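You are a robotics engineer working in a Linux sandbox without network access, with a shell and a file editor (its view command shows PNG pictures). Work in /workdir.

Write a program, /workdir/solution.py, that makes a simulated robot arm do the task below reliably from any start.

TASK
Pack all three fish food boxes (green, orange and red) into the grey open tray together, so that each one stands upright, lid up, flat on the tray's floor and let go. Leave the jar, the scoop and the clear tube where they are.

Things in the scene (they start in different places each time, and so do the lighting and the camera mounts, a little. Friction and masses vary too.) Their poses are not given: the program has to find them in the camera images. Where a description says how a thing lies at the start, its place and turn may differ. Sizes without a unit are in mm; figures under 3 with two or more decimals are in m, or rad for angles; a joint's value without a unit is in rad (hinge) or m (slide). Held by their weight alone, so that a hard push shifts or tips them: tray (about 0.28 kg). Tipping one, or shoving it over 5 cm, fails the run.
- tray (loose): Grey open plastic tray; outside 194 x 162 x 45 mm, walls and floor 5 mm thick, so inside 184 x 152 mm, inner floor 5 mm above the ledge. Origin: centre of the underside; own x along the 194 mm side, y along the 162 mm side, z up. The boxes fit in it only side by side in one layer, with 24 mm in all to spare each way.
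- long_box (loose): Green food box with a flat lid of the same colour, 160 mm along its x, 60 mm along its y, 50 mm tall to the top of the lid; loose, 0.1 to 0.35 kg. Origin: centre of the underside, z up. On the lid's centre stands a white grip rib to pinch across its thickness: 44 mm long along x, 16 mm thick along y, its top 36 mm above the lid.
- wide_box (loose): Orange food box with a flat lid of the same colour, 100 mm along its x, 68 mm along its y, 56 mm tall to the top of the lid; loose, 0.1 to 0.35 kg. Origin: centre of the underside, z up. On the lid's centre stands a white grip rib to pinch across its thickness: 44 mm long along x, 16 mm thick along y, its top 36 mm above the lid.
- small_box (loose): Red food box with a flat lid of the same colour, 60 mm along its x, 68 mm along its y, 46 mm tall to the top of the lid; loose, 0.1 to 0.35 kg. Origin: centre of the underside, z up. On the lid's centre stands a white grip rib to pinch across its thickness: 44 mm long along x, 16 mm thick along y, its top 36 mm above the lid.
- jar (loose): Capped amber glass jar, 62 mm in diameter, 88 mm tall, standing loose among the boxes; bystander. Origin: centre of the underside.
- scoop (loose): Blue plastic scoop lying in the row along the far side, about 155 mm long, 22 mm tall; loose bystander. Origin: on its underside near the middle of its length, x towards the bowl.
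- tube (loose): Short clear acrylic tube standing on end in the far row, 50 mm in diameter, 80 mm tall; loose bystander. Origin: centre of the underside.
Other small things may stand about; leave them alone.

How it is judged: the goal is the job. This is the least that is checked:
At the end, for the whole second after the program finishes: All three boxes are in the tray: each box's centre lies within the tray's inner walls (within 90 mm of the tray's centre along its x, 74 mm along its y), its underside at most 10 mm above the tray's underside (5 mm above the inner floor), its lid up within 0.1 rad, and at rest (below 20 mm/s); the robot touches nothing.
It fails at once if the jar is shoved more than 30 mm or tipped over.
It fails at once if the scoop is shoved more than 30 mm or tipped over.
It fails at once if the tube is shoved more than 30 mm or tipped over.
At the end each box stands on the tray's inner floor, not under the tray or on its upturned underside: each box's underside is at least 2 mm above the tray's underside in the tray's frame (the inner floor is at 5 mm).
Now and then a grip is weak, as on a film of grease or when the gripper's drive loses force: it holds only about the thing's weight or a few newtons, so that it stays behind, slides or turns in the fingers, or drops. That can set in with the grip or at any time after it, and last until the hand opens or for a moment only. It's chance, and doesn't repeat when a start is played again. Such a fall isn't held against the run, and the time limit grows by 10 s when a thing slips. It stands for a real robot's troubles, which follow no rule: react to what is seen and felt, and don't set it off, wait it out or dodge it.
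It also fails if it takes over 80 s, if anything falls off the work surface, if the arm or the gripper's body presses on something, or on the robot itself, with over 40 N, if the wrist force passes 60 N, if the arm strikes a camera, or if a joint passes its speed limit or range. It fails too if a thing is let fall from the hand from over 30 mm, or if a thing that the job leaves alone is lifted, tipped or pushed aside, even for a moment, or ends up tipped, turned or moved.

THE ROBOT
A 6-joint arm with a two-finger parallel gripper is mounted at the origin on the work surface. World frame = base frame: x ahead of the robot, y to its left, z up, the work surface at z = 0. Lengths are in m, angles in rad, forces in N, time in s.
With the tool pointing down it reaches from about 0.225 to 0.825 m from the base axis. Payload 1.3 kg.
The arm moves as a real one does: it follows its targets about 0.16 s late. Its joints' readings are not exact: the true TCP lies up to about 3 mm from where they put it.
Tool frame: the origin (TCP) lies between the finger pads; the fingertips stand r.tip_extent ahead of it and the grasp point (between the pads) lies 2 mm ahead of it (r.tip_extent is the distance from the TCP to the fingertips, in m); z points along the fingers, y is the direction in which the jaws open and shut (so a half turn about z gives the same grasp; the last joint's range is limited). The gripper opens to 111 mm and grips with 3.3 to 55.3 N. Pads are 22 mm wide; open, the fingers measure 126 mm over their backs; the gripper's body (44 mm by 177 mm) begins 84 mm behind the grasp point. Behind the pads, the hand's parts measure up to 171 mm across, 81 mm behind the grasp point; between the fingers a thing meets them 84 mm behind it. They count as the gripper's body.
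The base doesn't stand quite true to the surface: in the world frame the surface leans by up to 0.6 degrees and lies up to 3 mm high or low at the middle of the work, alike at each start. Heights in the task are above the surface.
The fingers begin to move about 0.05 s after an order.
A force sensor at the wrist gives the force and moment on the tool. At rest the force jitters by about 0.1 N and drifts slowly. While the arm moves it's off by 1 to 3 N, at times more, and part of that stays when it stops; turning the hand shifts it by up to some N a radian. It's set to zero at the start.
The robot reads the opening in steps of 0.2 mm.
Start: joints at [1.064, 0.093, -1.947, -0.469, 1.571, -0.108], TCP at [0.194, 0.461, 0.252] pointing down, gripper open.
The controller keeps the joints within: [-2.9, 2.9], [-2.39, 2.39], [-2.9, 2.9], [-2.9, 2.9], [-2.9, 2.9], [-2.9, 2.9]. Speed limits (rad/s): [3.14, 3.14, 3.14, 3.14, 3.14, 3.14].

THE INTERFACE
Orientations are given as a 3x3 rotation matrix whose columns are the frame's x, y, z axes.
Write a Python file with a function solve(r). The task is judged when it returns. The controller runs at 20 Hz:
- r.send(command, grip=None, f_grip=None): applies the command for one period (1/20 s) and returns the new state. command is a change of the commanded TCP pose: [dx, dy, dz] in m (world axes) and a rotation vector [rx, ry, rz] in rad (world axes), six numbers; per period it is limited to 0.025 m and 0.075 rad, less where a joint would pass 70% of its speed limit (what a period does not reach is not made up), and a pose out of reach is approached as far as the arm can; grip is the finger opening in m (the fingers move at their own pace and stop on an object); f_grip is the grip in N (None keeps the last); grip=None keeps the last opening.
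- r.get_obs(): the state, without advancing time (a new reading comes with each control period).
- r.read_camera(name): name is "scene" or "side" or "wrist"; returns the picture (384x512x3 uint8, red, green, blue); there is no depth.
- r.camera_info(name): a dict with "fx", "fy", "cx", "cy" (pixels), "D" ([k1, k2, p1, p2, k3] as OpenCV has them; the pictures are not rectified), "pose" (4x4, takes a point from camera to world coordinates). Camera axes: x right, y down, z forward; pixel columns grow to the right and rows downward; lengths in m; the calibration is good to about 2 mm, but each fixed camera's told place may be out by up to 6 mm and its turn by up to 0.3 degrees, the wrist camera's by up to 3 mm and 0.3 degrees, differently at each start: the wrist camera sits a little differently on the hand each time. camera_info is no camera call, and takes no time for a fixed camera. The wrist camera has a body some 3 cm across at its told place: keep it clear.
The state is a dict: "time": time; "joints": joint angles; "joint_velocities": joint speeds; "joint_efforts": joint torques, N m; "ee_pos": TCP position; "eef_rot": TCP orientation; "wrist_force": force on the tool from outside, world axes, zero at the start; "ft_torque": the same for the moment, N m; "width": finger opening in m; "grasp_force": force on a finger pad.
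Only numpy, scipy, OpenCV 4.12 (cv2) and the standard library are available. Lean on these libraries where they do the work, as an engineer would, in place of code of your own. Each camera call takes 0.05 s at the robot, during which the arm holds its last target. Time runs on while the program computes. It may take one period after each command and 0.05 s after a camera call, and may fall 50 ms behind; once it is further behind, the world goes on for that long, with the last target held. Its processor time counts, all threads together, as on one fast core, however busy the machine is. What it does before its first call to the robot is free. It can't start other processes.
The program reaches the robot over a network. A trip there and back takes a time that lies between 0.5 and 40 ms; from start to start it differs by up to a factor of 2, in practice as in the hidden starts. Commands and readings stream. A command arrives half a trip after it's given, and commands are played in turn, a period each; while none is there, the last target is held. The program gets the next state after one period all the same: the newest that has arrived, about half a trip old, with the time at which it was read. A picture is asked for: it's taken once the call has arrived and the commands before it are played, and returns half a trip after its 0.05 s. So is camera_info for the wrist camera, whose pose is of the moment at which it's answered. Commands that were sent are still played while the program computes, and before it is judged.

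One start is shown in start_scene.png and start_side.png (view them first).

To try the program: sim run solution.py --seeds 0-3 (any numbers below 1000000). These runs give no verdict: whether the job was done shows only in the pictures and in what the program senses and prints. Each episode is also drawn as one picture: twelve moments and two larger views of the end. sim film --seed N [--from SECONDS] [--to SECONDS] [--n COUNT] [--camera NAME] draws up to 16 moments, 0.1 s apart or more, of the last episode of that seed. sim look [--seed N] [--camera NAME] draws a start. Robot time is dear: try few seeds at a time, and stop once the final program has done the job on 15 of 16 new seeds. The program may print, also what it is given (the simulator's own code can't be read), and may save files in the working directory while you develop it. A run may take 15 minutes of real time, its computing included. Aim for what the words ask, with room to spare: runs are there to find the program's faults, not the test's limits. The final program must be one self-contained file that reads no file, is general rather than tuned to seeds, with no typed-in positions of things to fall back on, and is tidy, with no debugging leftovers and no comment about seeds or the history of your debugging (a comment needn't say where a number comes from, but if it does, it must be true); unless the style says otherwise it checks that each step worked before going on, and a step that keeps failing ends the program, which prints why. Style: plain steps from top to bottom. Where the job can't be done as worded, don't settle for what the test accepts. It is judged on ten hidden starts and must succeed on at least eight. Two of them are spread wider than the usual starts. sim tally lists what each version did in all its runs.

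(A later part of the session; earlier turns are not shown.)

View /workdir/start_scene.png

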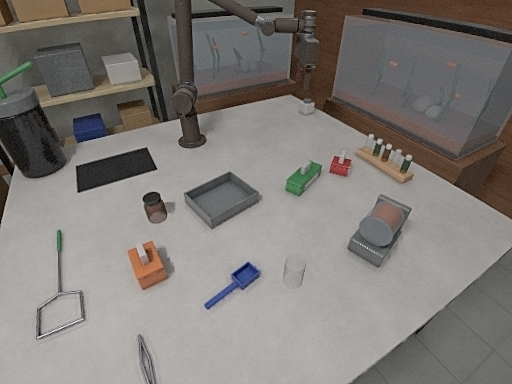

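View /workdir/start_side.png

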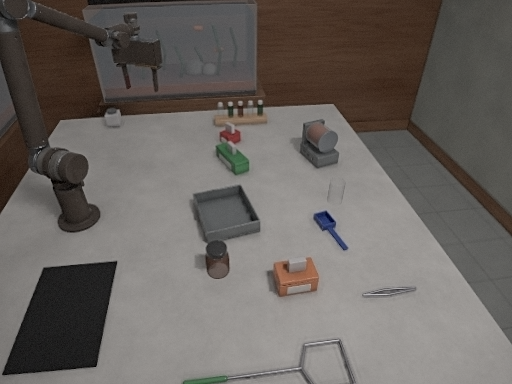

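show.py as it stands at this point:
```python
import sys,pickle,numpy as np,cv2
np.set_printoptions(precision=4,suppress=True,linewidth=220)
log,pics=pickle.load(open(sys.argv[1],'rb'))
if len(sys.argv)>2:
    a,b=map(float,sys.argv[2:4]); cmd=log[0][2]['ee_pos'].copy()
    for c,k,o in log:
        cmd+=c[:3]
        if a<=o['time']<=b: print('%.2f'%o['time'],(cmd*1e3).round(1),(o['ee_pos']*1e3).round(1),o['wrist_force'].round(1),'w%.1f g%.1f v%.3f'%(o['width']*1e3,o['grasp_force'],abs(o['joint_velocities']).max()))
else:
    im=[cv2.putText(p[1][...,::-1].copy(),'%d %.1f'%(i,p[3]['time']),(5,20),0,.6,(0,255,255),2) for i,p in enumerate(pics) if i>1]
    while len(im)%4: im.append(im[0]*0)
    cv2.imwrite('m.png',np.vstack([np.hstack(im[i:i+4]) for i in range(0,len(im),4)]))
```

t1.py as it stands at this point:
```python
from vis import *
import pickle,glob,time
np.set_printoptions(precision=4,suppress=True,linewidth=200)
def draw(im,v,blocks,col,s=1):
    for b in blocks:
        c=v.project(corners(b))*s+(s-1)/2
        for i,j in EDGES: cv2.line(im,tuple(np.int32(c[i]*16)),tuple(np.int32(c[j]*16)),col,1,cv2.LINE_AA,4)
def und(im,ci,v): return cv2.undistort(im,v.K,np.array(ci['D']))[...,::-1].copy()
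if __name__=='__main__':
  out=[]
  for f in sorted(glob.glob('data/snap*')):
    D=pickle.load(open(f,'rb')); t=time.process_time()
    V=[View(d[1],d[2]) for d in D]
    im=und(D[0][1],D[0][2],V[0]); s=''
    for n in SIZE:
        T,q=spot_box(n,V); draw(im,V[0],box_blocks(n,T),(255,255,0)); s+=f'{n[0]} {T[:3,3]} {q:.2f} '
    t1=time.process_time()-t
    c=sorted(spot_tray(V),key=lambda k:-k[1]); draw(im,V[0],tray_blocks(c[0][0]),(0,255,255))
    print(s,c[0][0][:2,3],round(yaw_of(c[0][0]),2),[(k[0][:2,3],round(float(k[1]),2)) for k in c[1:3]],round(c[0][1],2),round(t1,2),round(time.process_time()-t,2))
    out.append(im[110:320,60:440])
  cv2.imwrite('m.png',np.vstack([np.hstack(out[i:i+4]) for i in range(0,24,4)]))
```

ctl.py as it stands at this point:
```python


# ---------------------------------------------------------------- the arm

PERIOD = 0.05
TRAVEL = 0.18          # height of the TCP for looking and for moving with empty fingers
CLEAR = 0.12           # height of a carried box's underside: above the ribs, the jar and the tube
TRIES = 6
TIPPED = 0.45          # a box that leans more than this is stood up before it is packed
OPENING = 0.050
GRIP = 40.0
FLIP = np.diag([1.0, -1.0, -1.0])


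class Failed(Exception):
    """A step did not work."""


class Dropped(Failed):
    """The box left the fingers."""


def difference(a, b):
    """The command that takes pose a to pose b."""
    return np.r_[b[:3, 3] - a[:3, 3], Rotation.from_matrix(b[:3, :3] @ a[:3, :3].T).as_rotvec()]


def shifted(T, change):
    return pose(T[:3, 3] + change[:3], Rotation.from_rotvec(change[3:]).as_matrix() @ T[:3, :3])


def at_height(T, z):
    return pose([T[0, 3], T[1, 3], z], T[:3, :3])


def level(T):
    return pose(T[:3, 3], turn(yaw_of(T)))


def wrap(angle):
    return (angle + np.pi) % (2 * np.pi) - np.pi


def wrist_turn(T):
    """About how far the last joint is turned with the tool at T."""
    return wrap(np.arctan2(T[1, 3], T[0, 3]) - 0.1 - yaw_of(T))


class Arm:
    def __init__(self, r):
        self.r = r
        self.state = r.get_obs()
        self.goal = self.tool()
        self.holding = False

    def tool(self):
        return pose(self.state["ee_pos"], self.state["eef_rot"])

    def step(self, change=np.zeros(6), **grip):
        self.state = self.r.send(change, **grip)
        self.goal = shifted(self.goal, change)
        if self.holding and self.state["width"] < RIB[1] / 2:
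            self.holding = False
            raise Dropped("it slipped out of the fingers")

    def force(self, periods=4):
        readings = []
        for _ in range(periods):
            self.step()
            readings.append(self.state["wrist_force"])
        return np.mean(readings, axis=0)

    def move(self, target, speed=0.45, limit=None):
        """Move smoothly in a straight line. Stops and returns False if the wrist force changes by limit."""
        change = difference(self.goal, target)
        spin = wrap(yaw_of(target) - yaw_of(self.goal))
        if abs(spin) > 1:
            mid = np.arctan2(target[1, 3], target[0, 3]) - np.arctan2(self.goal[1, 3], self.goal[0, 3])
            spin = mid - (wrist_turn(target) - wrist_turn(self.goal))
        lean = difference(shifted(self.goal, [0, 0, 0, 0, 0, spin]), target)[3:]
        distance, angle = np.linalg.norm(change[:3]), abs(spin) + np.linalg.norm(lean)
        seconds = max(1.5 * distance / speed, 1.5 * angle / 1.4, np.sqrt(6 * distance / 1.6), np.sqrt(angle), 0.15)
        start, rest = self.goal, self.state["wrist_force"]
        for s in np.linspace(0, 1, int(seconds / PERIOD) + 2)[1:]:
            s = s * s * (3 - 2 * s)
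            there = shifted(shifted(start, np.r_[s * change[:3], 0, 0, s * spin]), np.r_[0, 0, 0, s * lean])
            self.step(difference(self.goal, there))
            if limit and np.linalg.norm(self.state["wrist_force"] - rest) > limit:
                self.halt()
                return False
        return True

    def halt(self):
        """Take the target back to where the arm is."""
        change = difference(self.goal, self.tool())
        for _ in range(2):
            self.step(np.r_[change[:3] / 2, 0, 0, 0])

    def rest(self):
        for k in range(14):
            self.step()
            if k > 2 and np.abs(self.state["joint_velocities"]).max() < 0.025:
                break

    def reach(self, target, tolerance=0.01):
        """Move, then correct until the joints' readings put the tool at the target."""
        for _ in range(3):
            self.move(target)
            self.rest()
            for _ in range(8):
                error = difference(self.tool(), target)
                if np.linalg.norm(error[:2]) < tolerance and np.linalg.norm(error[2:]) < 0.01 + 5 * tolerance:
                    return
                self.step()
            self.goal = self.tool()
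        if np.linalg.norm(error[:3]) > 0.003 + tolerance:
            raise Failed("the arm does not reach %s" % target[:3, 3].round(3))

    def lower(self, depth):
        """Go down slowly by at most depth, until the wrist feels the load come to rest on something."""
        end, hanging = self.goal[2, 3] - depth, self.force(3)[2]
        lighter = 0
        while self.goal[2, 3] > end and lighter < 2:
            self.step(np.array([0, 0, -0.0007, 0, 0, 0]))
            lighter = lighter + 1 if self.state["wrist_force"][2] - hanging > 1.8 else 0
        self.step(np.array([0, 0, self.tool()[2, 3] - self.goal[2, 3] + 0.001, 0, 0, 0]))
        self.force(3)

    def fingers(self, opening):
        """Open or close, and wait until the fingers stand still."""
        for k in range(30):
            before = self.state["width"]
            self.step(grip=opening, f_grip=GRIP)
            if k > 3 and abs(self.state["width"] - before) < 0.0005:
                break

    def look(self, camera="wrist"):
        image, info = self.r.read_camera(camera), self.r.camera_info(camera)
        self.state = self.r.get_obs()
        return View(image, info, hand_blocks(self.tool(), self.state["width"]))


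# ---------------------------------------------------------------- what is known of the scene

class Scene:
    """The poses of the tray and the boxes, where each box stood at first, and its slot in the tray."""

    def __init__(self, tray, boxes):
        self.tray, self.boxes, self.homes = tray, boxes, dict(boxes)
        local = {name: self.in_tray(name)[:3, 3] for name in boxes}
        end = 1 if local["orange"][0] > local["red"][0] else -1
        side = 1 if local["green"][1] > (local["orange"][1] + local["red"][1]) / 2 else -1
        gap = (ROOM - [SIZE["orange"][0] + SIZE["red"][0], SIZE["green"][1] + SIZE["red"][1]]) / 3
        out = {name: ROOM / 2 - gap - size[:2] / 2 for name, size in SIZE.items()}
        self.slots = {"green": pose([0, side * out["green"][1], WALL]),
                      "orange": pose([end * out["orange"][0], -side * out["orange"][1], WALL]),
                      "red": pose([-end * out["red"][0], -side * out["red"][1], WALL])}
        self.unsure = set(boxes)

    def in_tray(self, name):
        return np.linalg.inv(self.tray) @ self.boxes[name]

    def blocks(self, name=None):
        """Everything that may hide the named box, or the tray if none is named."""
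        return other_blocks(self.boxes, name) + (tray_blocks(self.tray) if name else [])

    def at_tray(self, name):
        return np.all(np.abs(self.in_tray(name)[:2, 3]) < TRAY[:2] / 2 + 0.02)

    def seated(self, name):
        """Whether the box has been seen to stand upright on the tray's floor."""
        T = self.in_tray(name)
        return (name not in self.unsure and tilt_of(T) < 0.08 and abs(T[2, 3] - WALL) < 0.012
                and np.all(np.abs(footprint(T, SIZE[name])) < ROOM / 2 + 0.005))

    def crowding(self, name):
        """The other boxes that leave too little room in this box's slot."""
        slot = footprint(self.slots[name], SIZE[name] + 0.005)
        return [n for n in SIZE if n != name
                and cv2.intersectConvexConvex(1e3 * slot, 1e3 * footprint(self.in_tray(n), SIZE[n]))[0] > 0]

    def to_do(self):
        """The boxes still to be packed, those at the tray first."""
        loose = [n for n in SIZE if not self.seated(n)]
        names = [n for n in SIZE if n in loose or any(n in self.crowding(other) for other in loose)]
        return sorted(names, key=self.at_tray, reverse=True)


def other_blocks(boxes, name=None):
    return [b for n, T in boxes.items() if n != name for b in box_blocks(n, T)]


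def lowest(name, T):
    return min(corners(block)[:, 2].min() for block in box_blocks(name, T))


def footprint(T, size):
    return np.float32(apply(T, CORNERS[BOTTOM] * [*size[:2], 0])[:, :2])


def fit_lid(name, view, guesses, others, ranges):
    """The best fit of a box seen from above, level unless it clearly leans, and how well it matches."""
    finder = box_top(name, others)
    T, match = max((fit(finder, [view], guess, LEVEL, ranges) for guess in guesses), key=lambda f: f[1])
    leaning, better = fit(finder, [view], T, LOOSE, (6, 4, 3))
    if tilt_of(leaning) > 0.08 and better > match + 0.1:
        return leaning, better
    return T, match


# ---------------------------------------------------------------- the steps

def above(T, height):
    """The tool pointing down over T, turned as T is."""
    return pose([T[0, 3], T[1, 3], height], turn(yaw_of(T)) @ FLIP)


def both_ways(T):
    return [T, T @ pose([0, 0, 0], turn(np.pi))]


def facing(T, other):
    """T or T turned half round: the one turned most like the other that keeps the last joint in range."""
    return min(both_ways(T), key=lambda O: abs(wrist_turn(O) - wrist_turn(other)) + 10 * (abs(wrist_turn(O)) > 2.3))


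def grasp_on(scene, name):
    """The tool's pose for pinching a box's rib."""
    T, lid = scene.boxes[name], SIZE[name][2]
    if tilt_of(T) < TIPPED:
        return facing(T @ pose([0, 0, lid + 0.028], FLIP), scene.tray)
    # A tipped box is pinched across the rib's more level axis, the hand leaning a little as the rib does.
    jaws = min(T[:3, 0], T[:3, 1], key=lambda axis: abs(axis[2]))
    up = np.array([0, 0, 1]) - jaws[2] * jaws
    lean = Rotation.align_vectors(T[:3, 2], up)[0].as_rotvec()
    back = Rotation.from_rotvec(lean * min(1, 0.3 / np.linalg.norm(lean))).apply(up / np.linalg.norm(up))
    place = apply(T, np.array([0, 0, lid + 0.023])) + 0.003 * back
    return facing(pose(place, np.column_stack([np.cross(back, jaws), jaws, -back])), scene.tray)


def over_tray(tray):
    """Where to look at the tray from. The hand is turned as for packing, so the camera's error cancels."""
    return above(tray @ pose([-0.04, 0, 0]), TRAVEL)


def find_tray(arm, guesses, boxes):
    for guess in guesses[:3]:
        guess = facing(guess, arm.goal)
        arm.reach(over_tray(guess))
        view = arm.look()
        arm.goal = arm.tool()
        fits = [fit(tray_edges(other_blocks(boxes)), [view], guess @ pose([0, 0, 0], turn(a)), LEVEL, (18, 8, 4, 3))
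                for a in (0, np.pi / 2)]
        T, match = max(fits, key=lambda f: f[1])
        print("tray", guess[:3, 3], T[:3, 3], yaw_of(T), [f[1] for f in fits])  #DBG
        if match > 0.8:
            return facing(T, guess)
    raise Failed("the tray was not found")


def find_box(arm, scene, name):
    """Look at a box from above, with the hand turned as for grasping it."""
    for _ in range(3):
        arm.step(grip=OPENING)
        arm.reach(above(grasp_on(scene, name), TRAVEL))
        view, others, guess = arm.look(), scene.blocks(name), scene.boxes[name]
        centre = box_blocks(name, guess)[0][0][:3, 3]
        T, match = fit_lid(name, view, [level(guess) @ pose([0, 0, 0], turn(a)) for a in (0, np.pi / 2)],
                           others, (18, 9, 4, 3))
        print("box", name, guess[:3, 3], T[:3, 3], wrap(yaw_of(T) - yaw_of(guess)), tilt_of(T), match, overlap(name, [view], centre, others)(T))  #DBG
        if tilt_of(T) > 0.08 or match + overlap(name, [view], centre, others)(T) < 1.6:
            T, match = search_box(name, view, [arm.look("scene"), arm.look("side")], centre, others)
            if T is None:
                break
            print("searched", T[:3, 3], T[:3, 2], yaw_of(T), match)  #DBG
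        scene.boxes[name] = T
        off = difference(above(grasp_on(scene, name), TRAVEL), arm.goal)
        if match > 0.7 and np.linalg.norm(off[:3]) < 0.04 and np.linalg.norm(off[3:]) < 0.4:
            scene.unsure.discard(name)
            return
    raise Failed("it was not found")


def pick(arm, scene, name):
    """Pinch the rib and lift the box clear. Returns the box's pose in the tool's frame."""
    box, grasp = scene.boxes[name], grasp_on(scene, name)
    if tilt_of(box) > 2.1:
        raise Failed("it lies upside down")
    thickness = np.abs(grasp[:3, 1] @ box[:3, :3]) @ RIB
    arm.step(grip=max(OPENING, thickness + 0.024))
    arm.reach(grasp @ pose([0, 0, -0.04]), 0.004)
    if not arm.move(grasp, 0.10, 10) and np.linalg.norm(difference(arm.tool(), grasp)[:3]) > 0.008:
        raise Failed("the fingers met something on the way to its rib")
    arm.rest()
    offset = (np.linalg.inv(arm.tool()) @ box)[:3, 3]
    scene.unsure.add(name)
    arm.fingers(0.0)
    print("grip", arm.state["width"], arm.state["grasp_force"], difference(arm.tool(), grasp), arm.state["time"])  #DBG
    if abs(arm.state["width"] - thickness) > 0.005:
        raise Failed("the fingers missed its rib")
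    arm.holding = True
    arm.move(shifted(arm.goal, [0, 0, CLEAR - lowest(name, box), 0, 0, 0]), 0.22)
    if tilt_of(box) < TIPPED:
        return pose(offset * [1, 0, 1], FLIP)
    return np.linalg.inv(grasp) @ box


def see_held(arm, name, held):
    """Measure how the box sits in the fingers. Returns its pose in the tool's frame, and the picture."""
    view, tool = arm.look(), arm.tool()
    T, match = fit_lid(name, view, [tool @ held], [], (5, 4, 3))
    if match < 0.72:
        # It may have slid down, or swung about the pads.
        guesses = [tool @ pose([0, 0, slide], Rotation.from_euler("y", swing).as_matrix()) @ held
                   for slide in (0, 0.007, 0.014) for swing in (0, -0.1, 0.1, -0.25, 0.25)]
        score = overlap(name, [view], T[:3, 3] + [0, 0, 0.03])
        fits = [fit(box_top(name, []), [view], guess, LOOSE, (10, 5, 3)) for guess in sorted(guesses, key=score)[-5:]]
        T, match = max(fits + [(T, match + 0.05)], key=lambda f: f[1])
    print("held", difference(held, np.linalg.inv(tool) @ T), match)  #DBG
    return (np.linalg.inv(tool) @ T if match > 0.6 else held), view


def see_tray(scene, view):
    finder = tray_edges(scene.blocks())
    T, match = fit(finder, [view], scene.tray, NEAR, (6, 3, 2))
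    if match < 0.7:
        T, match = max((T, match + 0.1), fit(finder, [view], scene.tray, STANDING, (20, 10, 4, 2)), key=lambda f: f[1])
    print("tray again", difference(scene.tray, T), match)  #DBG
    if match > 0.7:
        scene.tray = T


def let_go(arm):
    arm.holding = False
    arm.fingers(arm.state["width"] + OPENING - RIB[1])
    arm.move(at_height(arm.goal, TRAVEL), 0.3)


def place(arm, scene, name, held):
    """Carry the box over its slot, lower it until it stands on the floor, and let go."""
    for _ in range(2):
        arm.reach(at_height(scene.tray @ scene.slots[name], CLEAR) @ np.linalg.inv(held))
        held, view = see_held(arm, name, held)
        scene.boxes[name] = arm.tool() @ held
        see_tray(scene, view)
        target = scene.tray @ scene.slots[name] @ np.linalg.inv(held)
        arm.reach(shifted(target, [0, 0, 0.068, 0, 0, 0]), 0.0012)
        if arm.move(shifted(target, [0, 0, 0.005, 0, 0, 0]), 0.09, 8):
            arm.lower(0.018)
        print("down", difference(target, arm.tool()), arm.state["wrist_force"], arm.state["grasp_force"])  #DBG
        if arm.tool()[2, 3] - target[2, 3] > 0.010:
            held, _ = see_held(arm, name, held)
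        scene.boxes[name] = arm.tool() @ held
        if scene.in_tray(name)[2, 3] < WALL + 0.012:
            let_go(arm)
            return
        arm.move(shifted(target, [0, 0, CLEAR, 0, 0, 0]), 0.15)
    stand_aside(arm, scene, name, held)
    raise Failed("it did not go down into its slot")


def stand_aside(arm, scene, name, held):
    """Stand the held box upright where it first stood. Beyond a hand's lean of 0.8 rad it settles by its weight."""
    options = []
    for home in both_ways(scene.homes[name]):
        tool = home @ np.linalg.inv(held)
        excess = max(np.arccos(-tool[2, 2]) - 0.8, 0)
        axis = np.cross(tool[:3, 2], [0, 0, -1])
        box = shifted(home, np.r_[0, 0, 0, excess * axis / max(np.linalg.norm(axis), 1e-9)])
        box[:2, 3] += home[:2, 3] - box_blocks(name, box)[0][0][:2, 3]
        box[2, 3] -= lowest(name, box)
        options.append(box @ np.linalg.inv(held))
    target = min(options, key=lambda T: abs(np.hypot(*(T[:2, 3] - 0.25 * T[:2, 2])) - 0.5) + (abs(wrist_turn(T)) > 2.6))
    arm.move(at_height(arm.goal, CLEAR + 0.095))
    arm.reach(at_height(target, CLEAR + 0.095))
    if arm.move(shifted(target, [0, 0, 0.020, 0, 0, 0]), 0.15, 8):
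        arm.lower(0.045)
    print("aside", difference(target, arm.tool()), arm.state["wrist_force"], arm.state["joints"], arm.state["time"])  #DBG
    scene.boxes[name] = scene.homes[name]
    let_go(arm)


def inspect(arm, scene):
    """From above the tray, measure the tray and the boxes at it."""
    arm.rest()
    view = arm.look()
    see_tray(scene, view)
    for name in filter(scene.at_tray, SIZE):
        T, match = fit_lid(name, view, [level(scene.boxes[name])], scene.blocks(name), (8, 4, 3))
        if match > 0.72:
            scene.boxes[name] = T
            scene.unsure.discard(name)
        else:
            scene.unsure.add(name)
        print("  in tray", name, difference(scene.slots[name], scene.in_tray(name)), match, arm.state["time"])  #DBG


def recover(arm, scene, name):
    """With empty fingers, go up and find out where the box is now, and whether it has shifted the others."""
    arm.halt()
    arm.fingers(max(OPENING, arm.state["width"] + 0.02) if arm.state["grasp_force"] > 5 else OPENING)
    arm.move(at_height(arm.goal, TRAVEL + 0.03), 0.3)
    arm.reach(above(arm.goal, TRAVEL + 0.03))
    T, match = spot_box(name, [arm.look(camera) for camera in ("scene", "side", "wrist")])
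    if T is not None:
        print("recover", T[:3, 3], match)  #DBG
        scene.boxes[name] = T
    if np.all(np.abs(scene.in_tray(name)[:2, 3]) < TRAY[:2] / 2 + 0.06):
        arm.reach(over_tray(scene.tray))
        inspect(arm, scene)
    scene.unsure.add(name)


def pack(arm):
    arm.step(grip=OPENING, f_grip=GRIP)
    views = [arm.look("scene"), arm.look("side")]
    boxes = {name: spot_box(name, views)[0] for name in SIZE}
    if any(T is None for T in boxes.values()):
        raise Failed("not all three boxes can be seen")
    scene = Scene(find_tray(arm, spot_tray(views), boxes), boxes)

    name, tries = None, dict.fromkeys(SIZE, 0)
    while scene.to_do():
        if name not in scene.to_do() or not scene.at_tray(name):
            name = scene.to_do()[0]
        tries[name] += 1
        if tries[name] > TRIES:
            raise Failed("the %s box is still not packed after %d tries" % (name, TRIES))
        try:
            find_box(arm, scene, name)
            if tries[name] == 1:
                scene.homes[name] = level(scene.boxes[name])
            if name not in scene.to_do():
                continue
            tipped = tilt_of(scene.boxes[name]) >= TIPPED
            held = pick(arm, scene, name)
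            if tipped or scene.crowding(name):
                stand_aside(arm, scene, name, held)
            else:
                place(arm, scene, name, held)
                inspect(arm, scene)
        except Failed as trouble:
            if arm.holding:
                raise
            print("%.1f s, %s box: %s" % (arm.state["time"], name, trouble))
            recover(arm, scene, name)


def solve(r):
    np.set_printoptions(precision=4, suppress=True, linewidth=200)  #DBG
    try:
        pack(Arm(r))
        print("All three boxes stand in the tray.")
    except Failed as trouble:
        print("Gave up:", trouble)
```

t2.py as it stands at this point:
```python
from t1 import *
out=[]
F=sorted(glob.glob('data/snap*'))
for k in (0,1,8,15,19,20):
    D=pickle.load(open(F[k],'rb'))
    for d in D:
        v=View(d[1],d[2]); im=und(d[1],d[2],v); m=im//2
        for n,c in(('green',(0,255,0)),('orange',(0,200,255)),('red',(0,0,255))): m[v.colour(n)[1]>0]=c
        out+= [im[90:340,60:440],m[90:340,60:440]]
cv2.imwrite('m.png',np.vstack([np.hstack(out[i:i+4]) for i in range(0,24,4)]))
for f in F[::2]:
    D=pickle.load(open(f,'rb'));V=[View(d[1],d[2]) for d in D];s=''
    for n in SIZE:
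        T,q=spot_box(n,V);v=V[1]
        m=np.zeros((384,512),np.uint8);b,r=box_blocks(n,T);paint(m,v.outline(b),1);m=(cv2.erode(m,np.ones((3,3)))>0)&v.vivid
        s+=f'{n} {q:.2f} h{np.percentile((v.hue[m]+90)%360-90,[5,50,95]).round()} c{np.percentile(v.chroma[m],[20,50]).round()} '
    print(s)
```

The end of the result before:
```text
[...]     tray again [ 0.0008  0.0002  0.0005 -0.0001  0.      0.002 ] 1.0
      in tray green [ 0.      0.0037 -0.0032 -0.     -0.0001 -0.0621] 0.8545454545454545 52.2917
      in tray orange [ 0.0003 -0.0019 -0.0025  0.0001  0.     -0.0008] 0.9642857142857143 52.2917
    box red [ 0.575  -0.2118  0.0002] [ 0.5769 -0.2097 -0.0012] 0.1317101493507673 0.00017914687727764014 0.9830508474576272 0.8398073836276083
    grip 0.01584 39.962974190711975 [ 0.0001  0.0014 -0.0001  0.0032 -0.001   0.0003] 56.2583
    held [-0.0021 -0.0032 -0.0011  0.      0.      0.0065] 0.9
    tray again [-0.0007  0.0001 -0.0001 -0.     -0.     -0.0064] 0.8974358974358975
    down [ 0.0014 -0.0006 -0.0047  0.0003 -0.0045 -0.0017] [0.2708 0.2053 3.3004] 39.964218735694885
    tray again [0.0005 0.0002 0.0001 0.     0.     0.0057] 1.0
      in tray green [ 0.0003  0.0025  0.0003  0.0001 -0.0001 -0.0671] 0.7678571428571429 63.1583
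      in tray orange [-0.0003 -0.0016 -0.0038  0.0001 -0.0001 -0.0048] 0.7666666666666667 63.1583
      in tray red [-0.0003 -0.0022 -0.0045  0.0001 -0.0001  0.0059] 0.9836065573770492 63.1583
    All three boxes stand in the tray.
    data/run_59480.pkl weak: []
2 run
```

```bash
cd /workdir; cp $(ls -t pics/film_*_15.png | head -1) m.png; python3 show.py data/run_46908.pkl 36.6 38.6; sim film --seed 15 --from 30 --to 40 --n 12 --camera side
```

```text
36.63 [618.7  73.  166.5] [623.2  75.4 179.5] [0.4 0.2 0.3] w63.9 g0.0 v0.251
36.68 [617.3  72.3 158.9] [623.3  75.4 178.3] [ 0.8  1.1 -0.5] w66.5 g0.0 v0.531
36.73 [615.7  71.5 150.4] [622.9  75.4 175.5] [0.9 0.1 0.4] w67.5 g0.0 v0.843
36.78 [614.   70.7 141.3] [622.   75.3 171.6] [ 0.5  0.5 -0.5] w67.8 g0.0 v1.152
36.83 [612.4  69.8 132.2] [621.1  75.  167.4] [-0.2  0.3  1.5] w68.0 g0.0 v1.447
36.88 [610.8  69.  123.6] [620.8  75.  162. ] [0.5 0.5 0.8] w68.0 g0.0 v1.612
36.93 [609.4  68.3 116. ] [619.2  75.  153.7] [-1.3 -0.9  1.7] w68.0 g0.0 v1.684
36.98 [608.2  67.7 110. ] [617.1  74.5 144.5] [-2.   0.7 -0.2] w68.0 g0.0 v1.702
37.03 [607.5  67.4 106. ] [615.5  73.1 136. ] [ 0.2  1.2 -1.7] w68.0 g0.0 v1.614
37.08 [607.2  67.2 104.5] [613.9  71.3 128.3] [ 0.7  0.3 -1.4] w68.0 g0.0 v1.400
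37.13 [607.2  67.2 104.5] [612.3  69.2 121.8] [ 0.6 -1.8 -0.8] w68.0 g0.0 v1.076
37.18 [607.2  67.2 104.5] [610.9  68.7 117.1] [ 0.1 -0.8 -1. ] w68.0 g0.0 v0.723
37.23 [607.2  67.2 104.5] [610.3  68.1 114.8] [-0.4 -0.6 -0.6] w68.0 g0.0 v0.444
37.28 [607.2  67.2 104.5] [610.3  67.9 114.1] [-0.3 -0.3  0.4] w68.0 g0.0 v0.261
37.33 [607.2  67.2 104.5] [610.5  68.3 113.6] [0.1 0.2 0.3] w68.0 g0.0 v0.143
37.38 [607.2  67.2 104.5] [610.4  68.6 112.5] [0.4 0.1 0.2] w68.0 g0.0 v0.068
37.43 [607.2  67.2 104.5] [610.1  68.7 111.3] [0.1 0.2 0.1] w68.0 g0.0 v0.042
37.48 [607.2  67.2 104.5] [610.1  68.8 110.5] [-1.   0.   1.8] w68.0 g0.9 v0.057
37.53 [607.2  67.2 104.5] [610.3  68.8 110.4] [-1.8 -0.6  3.4] w68.0 g1.5 v0.033
37.58 [607.2  67.2 104.5] [610.6  68.8 110.3] [-1.6 -0.6  4.3] w68.0 g1.9 v0.038
37.63 [607.2  67.2 104.5] [610.7  68.8 110.2] [-2.5 -0.9  5.3] w68.0 g2.5 v0.073
37.68 [607.2  67.2 104.5] [610.9  68.8 110. ] [-2.  -0.7  6. ] w68.0 g2.8 v0.128
37.73 [607.2  67.2 104.5] [611.   68.6 109.8] [-2.6 -0.3  5.9] w68.0 g3.0 v0.094
37.78 [607.2  67.2 104.5] [611.   68.6 109.7] [-2.8  0.1  6.6] w68.0 g3.2 v0.049
37.83 [607.5  67.3 103.8] [611.   68.7 109.8] [-2.8 -1.   6.6] w68.0 g3.2 v0.033
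37.88 [608.1  67.3 101.7] [611.   68.7 109.8] [-2.3 -1.   6.5] w68.0 g3.1 v0.032
37.93 [609.1  67.5  98.6] [611.2  68.7 109.8] [-3.  -1.   7.7] w68.0 g3.7 v0.060
37.98 [610.3  67.6  94.6] [611.9  68.8 109.9] [-3.3 -1.1 10.5] w68.0 g4.9 v0.121
38.03 [611.7  67.8  90.2] [613.2  69.  110. ] [-4.5 -1.  14.3] w68.0 g7.0 v0.196
38.08 [613.1  68.   85.4] [615.7  69.3 110.6] [-3.9 -1.2 15. ] w68.0 g7.4 v0.455
38.13 [614.6  68.2  80.7] [618.9  69.7 110.9] [-4.3 -1.9 22.1] w68.0 g9.9 v0.299
38.18 [615.8  68.4  94.8] [623.6  70.3 111.4] [-3.7 -1.1 23.1] w68.0 g10.7 v0.273
38.23 [617.1  68.5 108.9] [628.2  70.9 111.7] [-1.  -0.4 25. ] w68.0 g12.2 v0.078
38.28 [621.7  69.2 109.3] [629.1  71.  111.8] [-2.2 -0.4 21.9] w68.0 g10.6 v0.312
38.33 [626.4  69.8 109.7] [627.8  70.9 112. ] [-0.8 -0.4 14.9] w68.0 g6.7 v0.437
38.38 [626.4  69.8 109.7] [625.5  70.6 111.9] [-4.6 -1.  12.4] w68.0 g6.2 v0.468
38.43 [626.4  69.8 109.7] [627.2  70.  112.3] [-0.8 -1.2 10.7] w69.8 g5.3 v0.344
38.48 [626.4  69.8 109.7] [628.8  67.5 112.5] [-0.2 -1.6 10.6] w75.6 g5.2 v0.239
38.53 [626.4  69.8 109.7] [630.   64.1 112.4] [-0.4 -2.  10.6] w82.5 g5.2 v0.088
38.58 [626.4  69.8 109.7] [630.8  62.7 113. ] [-0.4 -1.3 10.8] w86.0 g5.1 v0.314
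picture: /workdir/pics/part_0_15.png
```

View /workdir/pics/part_0_15.png

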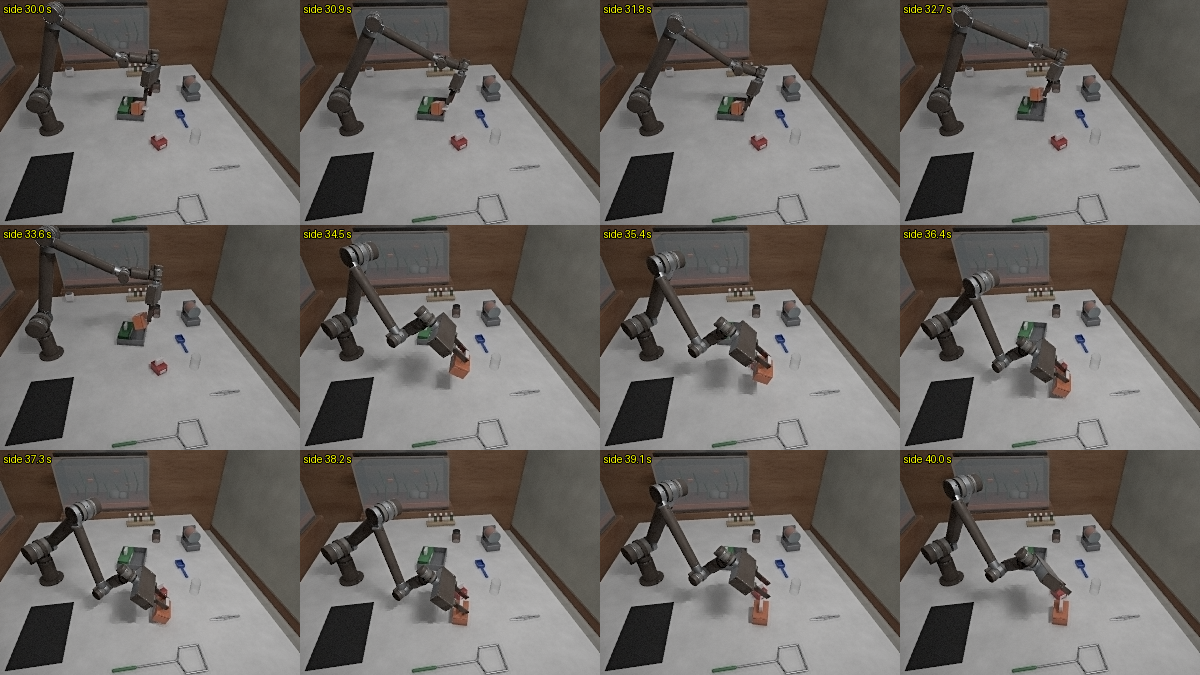

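```bash
cd /workdir; python3 - <<'E'
s=open('ctl.py').read()
a=s.index("    # A tipped box is pinched"); b=s.index("    place = apply(T")
s=s[:a]+'''    # A tipped box is pinched across the rib's more level axis. The hand leans only if the rib lies flat.
    jaws = min(T[:3, 0], T[:3, 1], key=lambda axis: abs(axis[2]))
    up = np.array([0, 0, 1]) - jaws[2] * jaws
    lean = Rotation.align_vectors(T[:3, 2], up)[0].as_rotvec()
    back = Rotation.from_rotvec(lean * max(0, 1 - 1.25 / np.linalg.norm(lean))).apply(up / np.linalg.norm(up))
'''+s[b:]
s=s.replace("    place = apply(T","    point = apply(T").replace("facing(pose(place,","facing(pose(point,")
s=s.replace('''    arm.reach(grasp @ pose([0, 0, -0.04]), 0.004)
''','''    arm.reach(grasp @ pose([0, 0, -0.04 if tilt_of(box) < 0.1 else -0.07]), 0.004)
''').replace("CLEAR = 0.12  ","CLEAR = 0.125 ").replace("CLEAR + 0.095","CLEAR + 0.09")
open('ctl.py','w').write(s)
E
OMP_NUM_THREADS=1 python3 - <<'E'
from t1 import *
res={n:[] for n in SIZE}
for f in sorted(glob.glob('data/snap*')):
    D=pickle.load(open(f,'rb'))
    for n in SIZE:
        V=[View(d[1],d[2]) for d in D]
        T,q=spot_box(n,V); row=[q]
        for v in V[::-1]:
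            paint(v.colour(n)[1],v.outline((T@pose([0,0,.03]),SIZE[n]+.02)),0)
            T2,q2=spot_box(n,V); row+=[q2, T2 is not None and np.linalg.norm(T2[:2,3]-T[:2,3])<.03]
        res[n].append(row)
for n in res:
    a=np.array(res[n],float); print(n,'true min',a[:,0].min(),'found with one view blanked',a[:,2].sum(),'distractor max',a[:,3].max())
E
cat vis.py ctl.py inject.py wrap.py > dev.py; sim run dev.py --seeds 16-19 > o.txt; grep -v "drawn\|tray again\|^    held\|^    down" o.txt | sed 's/np.float64//g' | cut -c1-170
```

```text
green true min 0.6920237480640166 found with one view blanked 24.0 distractor max 0.14598692378733114
orange true min 0.6296124916927014 found with one view blanked 24.0 distractor max 0.21444649170858027
red true min 0.5737293022489497 found with one view blanked 24.0 distractor max 0.0
seed 16: ran (53.14 s, 1.34 s of it while the program computed)
  peaks (forces smoothed over 0.04 s; joint_speed as a share of its limit): {'wrist_N': 8.77, 'joint_speed': 0.55}
  printed:
    tray [ 0.4697  0.1122 -0.0022] [0.471  0.1065 0.0042] 1.4759398791620248 [(0.9873417721518988), (0.6979166666666666)]
    box green [ 0.5082 -0.2071 -0.0017] [ 0.5075 -0.2151 -0.0007] -0.030833495731815486 3.139108127977839e-05 0.9891304347826086 0.8269028871391076
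    grip 0.01584 39.99881029129028 [-0.0003 -0.0008  0.0005 -0.0016 -0.      0.0007] 6.15
    INJECT green [-0.0317  0.0373]
    14.2 s, green box: staged
    recover [0.4636 0.1026 0.0008] 0.5028835752284373
      in tray green [-0.0054  0.0446 -0.0088  0.0001  0.0002 -0.4856] 0.26262626262626265 17.0333
    box green [0.4636 0.1026 0.0008] [0.4735 0.0815 0.0275] 0.25386794274279456 0.2465362579549575 1.0 0.9489729163940861
    searched [0.4742 0.081  0.0278] [0.0178 0.2557 0.9666] 1.2467858210992868 1.0
    grip 0.01584 39.97057557106018 [-0.0006 -0.0009  0.0004 -0.0014  0.0005 -0.0011] 21.6833
      in tray green [-0.0002 -0.0026 -0.0021 -0.      0.0003  0.001 ] 0.9883720930232558 28.875
    box orange [ 0.4674  0.3477 -0.0006] [0.4736 0.3382 0.0015] 0.030305735365370623 0.00025151597742123456 0.9390243902439024 0.9171997157071784
    grip 0.01584 39.921385645866394 [-0.      0.0004  0.0001  0.0001  0.0008  0.0009] 32.6583
      in tray green [-0.0018 -0.0014  0.0007  0.0001  0.0002  0.0034] 0.9558823529411765 39.7583
      in tray orange [ 0.0008 -0.0018 -0.0019  0.0001  0.0002  0.003 ] 0.963855421686747 39.7583
    box red [0.6475 0.2821 0.0003] [ 0.6451  0.2804 -0.0013] -0.010960367874011556 0.0001763414725383926 1.0 0.8778772378516624
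    grip 0.01584 39.935327768325806 [-0.0001  0.0005 -0.0001 -0.0011  0.      0.0007] 43.975
      in tray green [-0.0014 -0.0031 -0.0019  0.0002  0.0002  0.0077] 0.9903846153846154 51.6917
      in tray orange [ 0.0009 -0.0028 -0.0039  0.      0.0002  0.0034] 0.9803921568627451 51.6917
      in tray red [ 0.001  -0.0019 -0.0055  0.0001  0.0003 -0.0086] 0.9666666666666667 51.6917
    All three boxes stand in the tray.
    data/run_76757.pkl weak: []
seed 17: ran (57.03 s, 1.82 s of it while the program computed)
  peaks (forces smoothed over 0.04 s; joint_speed as a share of its limit): {'wrist_N': 6.29, 'joint_speed': 0.71}
  printed:
    tray [ 0.4776 -0.1028 -0.0011] [ 0.4786 -0.1038  0.0046] -1.6522226992865194 [(1.0), (0.3541666666666667)]
    box green [ 0.3297 -0.3203 -0.0009] [ 0.3341 -0.3219 -0.0011] -0.009481617157555355 7.170634474693989e-05 1.0 0.9517080363725731
    grip 0.01584 39.924495220184326 [-0.0013 -0.0015 -0.0002  0.0048 -0.0004  0.0045] 8.2833
    INJECT green [-0.0317  0.0373]
    16.4 s, green box: staged
    recover [ 0.4684 -0.0644  0.0004] 0.5245117607178295
      in tray green [-0.0291  0.0343  0.0187  0.3937  0.0297  2.8904] 1.0 19.2083
    box green [ 0.477  -0.0743  0.0281] [ 0.4779 -0.0747  0.028 ] -0.002254021574129794 0.26267631058163793 1.0 0.9442673408816094
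    searched [ 0.4761 -0.0738  0.0295] [-0.0051 -0.2793  0.9602] 1.2549818279565375 0.9615384615384616
    grip 0.01584 39.90565538406372 [-0.0014 -0.0014 -0.0001  0.003  -0.0013  0.0036] 23.625
      in tray green [-0.0011  0.0012 -0.0017 -0.0001 -0.0001  0.0006] 1.0 31.275
    box orange [0.4132 0.3078 0.0002] [0.4176 0.3079 0.0019] 0.044386028632120045 8.698350772241769e-05 0.975609756097561 0.9215958369470946
    grip 0.01584 39.92648363113403 [-0.0001 -0.0002 -0.     -0.0004  0.0007 -0.0002] 35.9417
      in tray green [-0.001  -0.     -0.0045 -0.0001 -0.0002 -0.0012] 0.9375 44.05
      in tray orange [-0.0003  0.0017 -0.0029 -0.0001 -0.0001  0.0058] 1.0 44.05
    box red [0.5866 0.3095 0.    ] [ 0.5925  0.305  -0.0005] -0.027137965798385455 3.6266432523420056e-05 0.9354838709677419 0.9002849002849003
    grip 0.01584 39.97855603694916 [-0.0001 -0.0001 -0.0001  0.0004  0.0005 -0.0002] 48.3917
      in tray green [-0.0007  0.0002 -0.0036 -0.     -0.0002 -0.0021] 0.9038461538461539 55.5833
      in tray orange [ 0.0001  0.0017 -0.0039 -0.0003 -0.0002  0.0051] 1.0 55.5833
      in tray red [ 0.0004  0.0022 -0.0013 -0.0002 -0.0002  0.0056] 0.9838709677419355 55.5833
    All three boxes stand in the tray.
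    data/run_59576.pkl weak: [(10.58, 23)]
seed 18: ran (66.95 s, 1.83 s of it while the program computed)
  peaks (forces smoothed over 0.04 s; joint_speed as a share of its limit): {'wrist_N': 6.11, 'joint_speed': 0.63}
  printed:
    tray [ 0.4491 -0.0576 -0.0009] [ 0.4483 -0.0666  0.0037] 1.3184955903189657 [(0.9620253164556962), (0.5232558139534884)]
    box green [ 0.4461 -0.2271  0.0007] [ 0.4453 -0.2336 -0.0011] -0.024342471275232036 5.008239045591867e-05 1.0 0.9556895647614053
    grip 0.01584 39.97334182262421 [-0.0011 -0.0008  0.0001 -0.0003  0.0028 -0.0025] 7.15
      in tray green [ 0.0021 -0.0003 -0.0003 -0.0001 -0.     -0.0014] 1.0 15.35
    box orange [0.4333 0.2772 0.0003] [0.4402 0.2671 0.0043] 0.04005931212723146 5.7584160383533944e-05 0.9876543209876543 0.9202757645395085
    box orange [0.4402 0.2671 0.0043] [0.4355 0.2683 0.0035] 0.0046170330221593225 0.0001996650280441581 0.9625 0.9364324705053707
    grip 0.01584 39.9729198217392 [ 0.     -0.0003 -0.     -0.0011  0.0006 -0.0002] 23.3667
      in tray green [ 0.0025 -0.001  -0.0026 -0.      0.0002 -0.0044] 0.8813559322033898 31.0167
      in tray orange [ 0.002  -0.0018  0.0002  0.      0.0001  0.0002] 0.9759036144578314 31.0167
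    box red [ 0.5597 -0.3515 -0.0002] [ 0.5596 -0.3566 -0.0025] 0.04028580492367162 9.707259073989999e-05 0.9310344827586207 0.8841145833333334
    grip 0.01584 39.94042217731476 [ 0.0001  0.0002 -0.      0.0001  0.0008 -0.0002] 36.4083
    INJECT red [(-0.02774339224318319), 0]
    45.8 s, red box: staged
    recover [ 0.4382 -0.1232 -0.0002] 0.20570681997170617
      in tray green [ 0.0013 -0.0012 -0.0026 -0.0002  0.0001 -0.0057] 0.9545454545454546 48.8
      in tray orange [ 0.0004 -0.0019 -0.0018 -0.0001  0.0002 -0.0011] 0.9603960396039604 48.8
      in tray red [-0.0035  0.0296 -0.0094  0.0001  0.0002  0.6657] 0.0 48.8
    box red [ 0.4382 -0.1232 -0.0002] [ 0.4388 -0.121  -0.0012] 1.3584562080431475 4.562554520919473e-06 0.22413793103448276 0.18080888183980967
    searched [ 0.4497 -0.1441  0.0512] [ 0.147  -0.0709  0.9866] 1.6642419756848714 1.0
    box red [ 0.4497 -0.1441  0.0512] [ 0.4606 -0.1415  0.0699] 0.03779737684809481 0.00014376054807199043 0.5416666666666666 0.7555883593420498
    searched [ 0.4514 -0.1522  0.0485] [ 0.1416 -0.0453  0.9889] 1.6749543910094444 0.9516129032258065
    grip 0.01584 40.000192523002625 [-0.      0.0001  0.      0.0004 -0.0001  0.0005] 58.7333
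      in tray green [ 0.0016 -0.0003 -0.0026 -0.0003  0.0001 -0.0079] 0.9029126213592233 65.4833
      in tray orange [ 0.0011 -0.0011 -0.0014 -0.0002  0.0001 -0.0035] 1.0 65.4833
      in tray red [ 0.001  -0.0015 -0.0035 -0.0002  0.0001  0.0042] 1.0 65.4833
    All three boxes stand in the tray.
    data/run_45025.pkl weak: []
seed 19: ran (78.4 s, 2.44 s of it while the program computed)
  peaks (forces smoothed over 0.04 s; joint_speed as a share of its limit): {'wrist_N': 26.4, 'joint_speed': 0.46}
  printed:
    tray [ 0.4453  0.0561 -0.0005] [0.4524 0.0497 0.0037] 1.3016180567550428 [(1.0), (0.6046511627906976)]
    box green [0.4541 0.3327 0.0007] [ 0.4546  0.3233 -0.0012] 0.049006362942537685 0.0001020834106036644 0.9662921348314607 0.9501895672636946
    grip 0.01584 39.97553765773773 [-0.0008 -0.0008  0.0002 -0.0014  0.      0.0026] 6.5083
      in tray green [ 0.0007 -0.0014 -0.002   0.0001  0.0001 -0.0011] 0.9655172413793104 14.3
    box orange [ 0.5143 -0.222   0.0011] [ 0.5134 -0.2256 -0.0022] -0.032825267524552615 0.0001079319064396749 0.9625 0.9155515370705244
    grip 0.01584 39.998230934143066 [ 0.0001  0.0005 -0.0001  0.0007 -0.0003  0.0005] 18.1417
      in tray green [ 0.0001 -0.0011 -0.0025 -0.      0.0002  0.003 ] 0.8709677419354839 25.0083
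      in tray orange [ 0.0012 -0.0022 -0.0013  0.      0.0001  0.0071] 0.963855421686747 25.0083
    box red [ 0.4619 -0.371   0.0004] [ 0.4592 -0.3755 -0.0044] 0.0836682661347723 3.884113650079669e-05 0.875 0.8803843605036448
    grip 0.01584 39.99498009681702 [ 0.0001  0.0004 -0.0001  0.0008 -0.0005  0.0001] 29.3583
    INJECT red [0, (-0.04290950719405778)]
    37.7 s, red box: staged
    recover [ 0.4559 -0.0073  0.0001] 0.31537703097845377
      in tray green [ 0.0008 -0.0008 -0.0036 -0.      0.     -0.0102] 0.9230769230769231 40.65
      in tray orange [-0.0001 -0.0026 -0.0018 -0.0001  0.      0.0011] 1.0 40.65
      in tray red [ 0.0001  0.0157 -0.0087  0.0002  0.0001  1.3157] 0.18518518518518517 40.65
    box red [ 0.4559 -0.0073  0.0001] [ 0.4511 -0.0117  0.0004] 1.9115694777692465 1.503963502856552e-05 0.36538461538461536 0.4018414018414018
    searched [ 0.4933 -0.0185  0.0241] [-0.896   0.1784  0.4066] 1.405221934944797 0.7941176470588235
    45.7 s, red box: the fingers met something on the way to its rib
    recover [ 0.4612 -0.0033  0.0001] 0.3286833233891481
      in tray green [ 0.0025 -0.0033 -0.0035  0.     -0.      0.0012] 0.9285714285714286 49.9333
      in tray orange [ 0.0016 -0.0055 -0.0025  0.0001 -0.0001  0.0531] 1.0 49.9333
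      in tray red [ 0.0032  0.0137 -0.0088  0.0001  0.      1.2102] 0.296875 49.9333
    box red [ 0.4612 -0.0033  0.0001] [ 0.4546 -0.0101 -0.0005] 2.0261628524804305 3.576736868070441e-05 0.37254901960784315 0.4023651571964234
    searched [ 0.4976 -0.0168  0.0292] [-0.8915  0.1596  0.424 ] 1.4056807448228552 0.8235294117647058
    box red [ 0.4976 -0.0168  0.0292] [ 0.5036 -0.0232  0.0369] 0.01829919835700311 0.16611284942227328 0.6266666666666667 0.40059410142159985
    searched [ 0.4925 -0.016   0.0341] [-0.8444  0.1387  0.5174] 1.4069193938984035 0.9444444444444444
    grip 0.043725 39.93569791316986 [ 0.0001  0.0008  0.0001  0.0023 -0.0003  0.0003] 57.1417
    aside [ 0.0001 -0.0004  0.005   0.     -0.0027  0.001 ] [-1.3425  0.2728  7.2144] [-0.8101  0.8539 -1.1276  0.3828  1.6712  0.0952] 63.2417
    box red [ 0.4592 -0.3755 -0.0044] [ 0.4631 -0.3854 -0.0049] -0.00971355440902899 2.566253390639692e-05 0.9272727272727272 0.8775033377837116
    grip 0.01584 39.98719096183777 [ 0.0002  0.0004 -0.0001  0.0007 -0.0005 -0.0002] 69.6417
      in tray green [ 0.0023 -0.0017 -0.0034 -0.0001 -0.     -0.0079] 1.0 76.9583
      in tray orange [ 0.0019 -0.005  -0.0031 -0.     -0.      0.056 ] 0.9805825242718447 76.9583
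      in tray red [ 0.0016 -0.0024 -0.0038  0.      0.0001  0.0034] 1.0 76.9583
    All three boxes stand in the tray.
    data/run_66909.pkl weak: []
4 run
```

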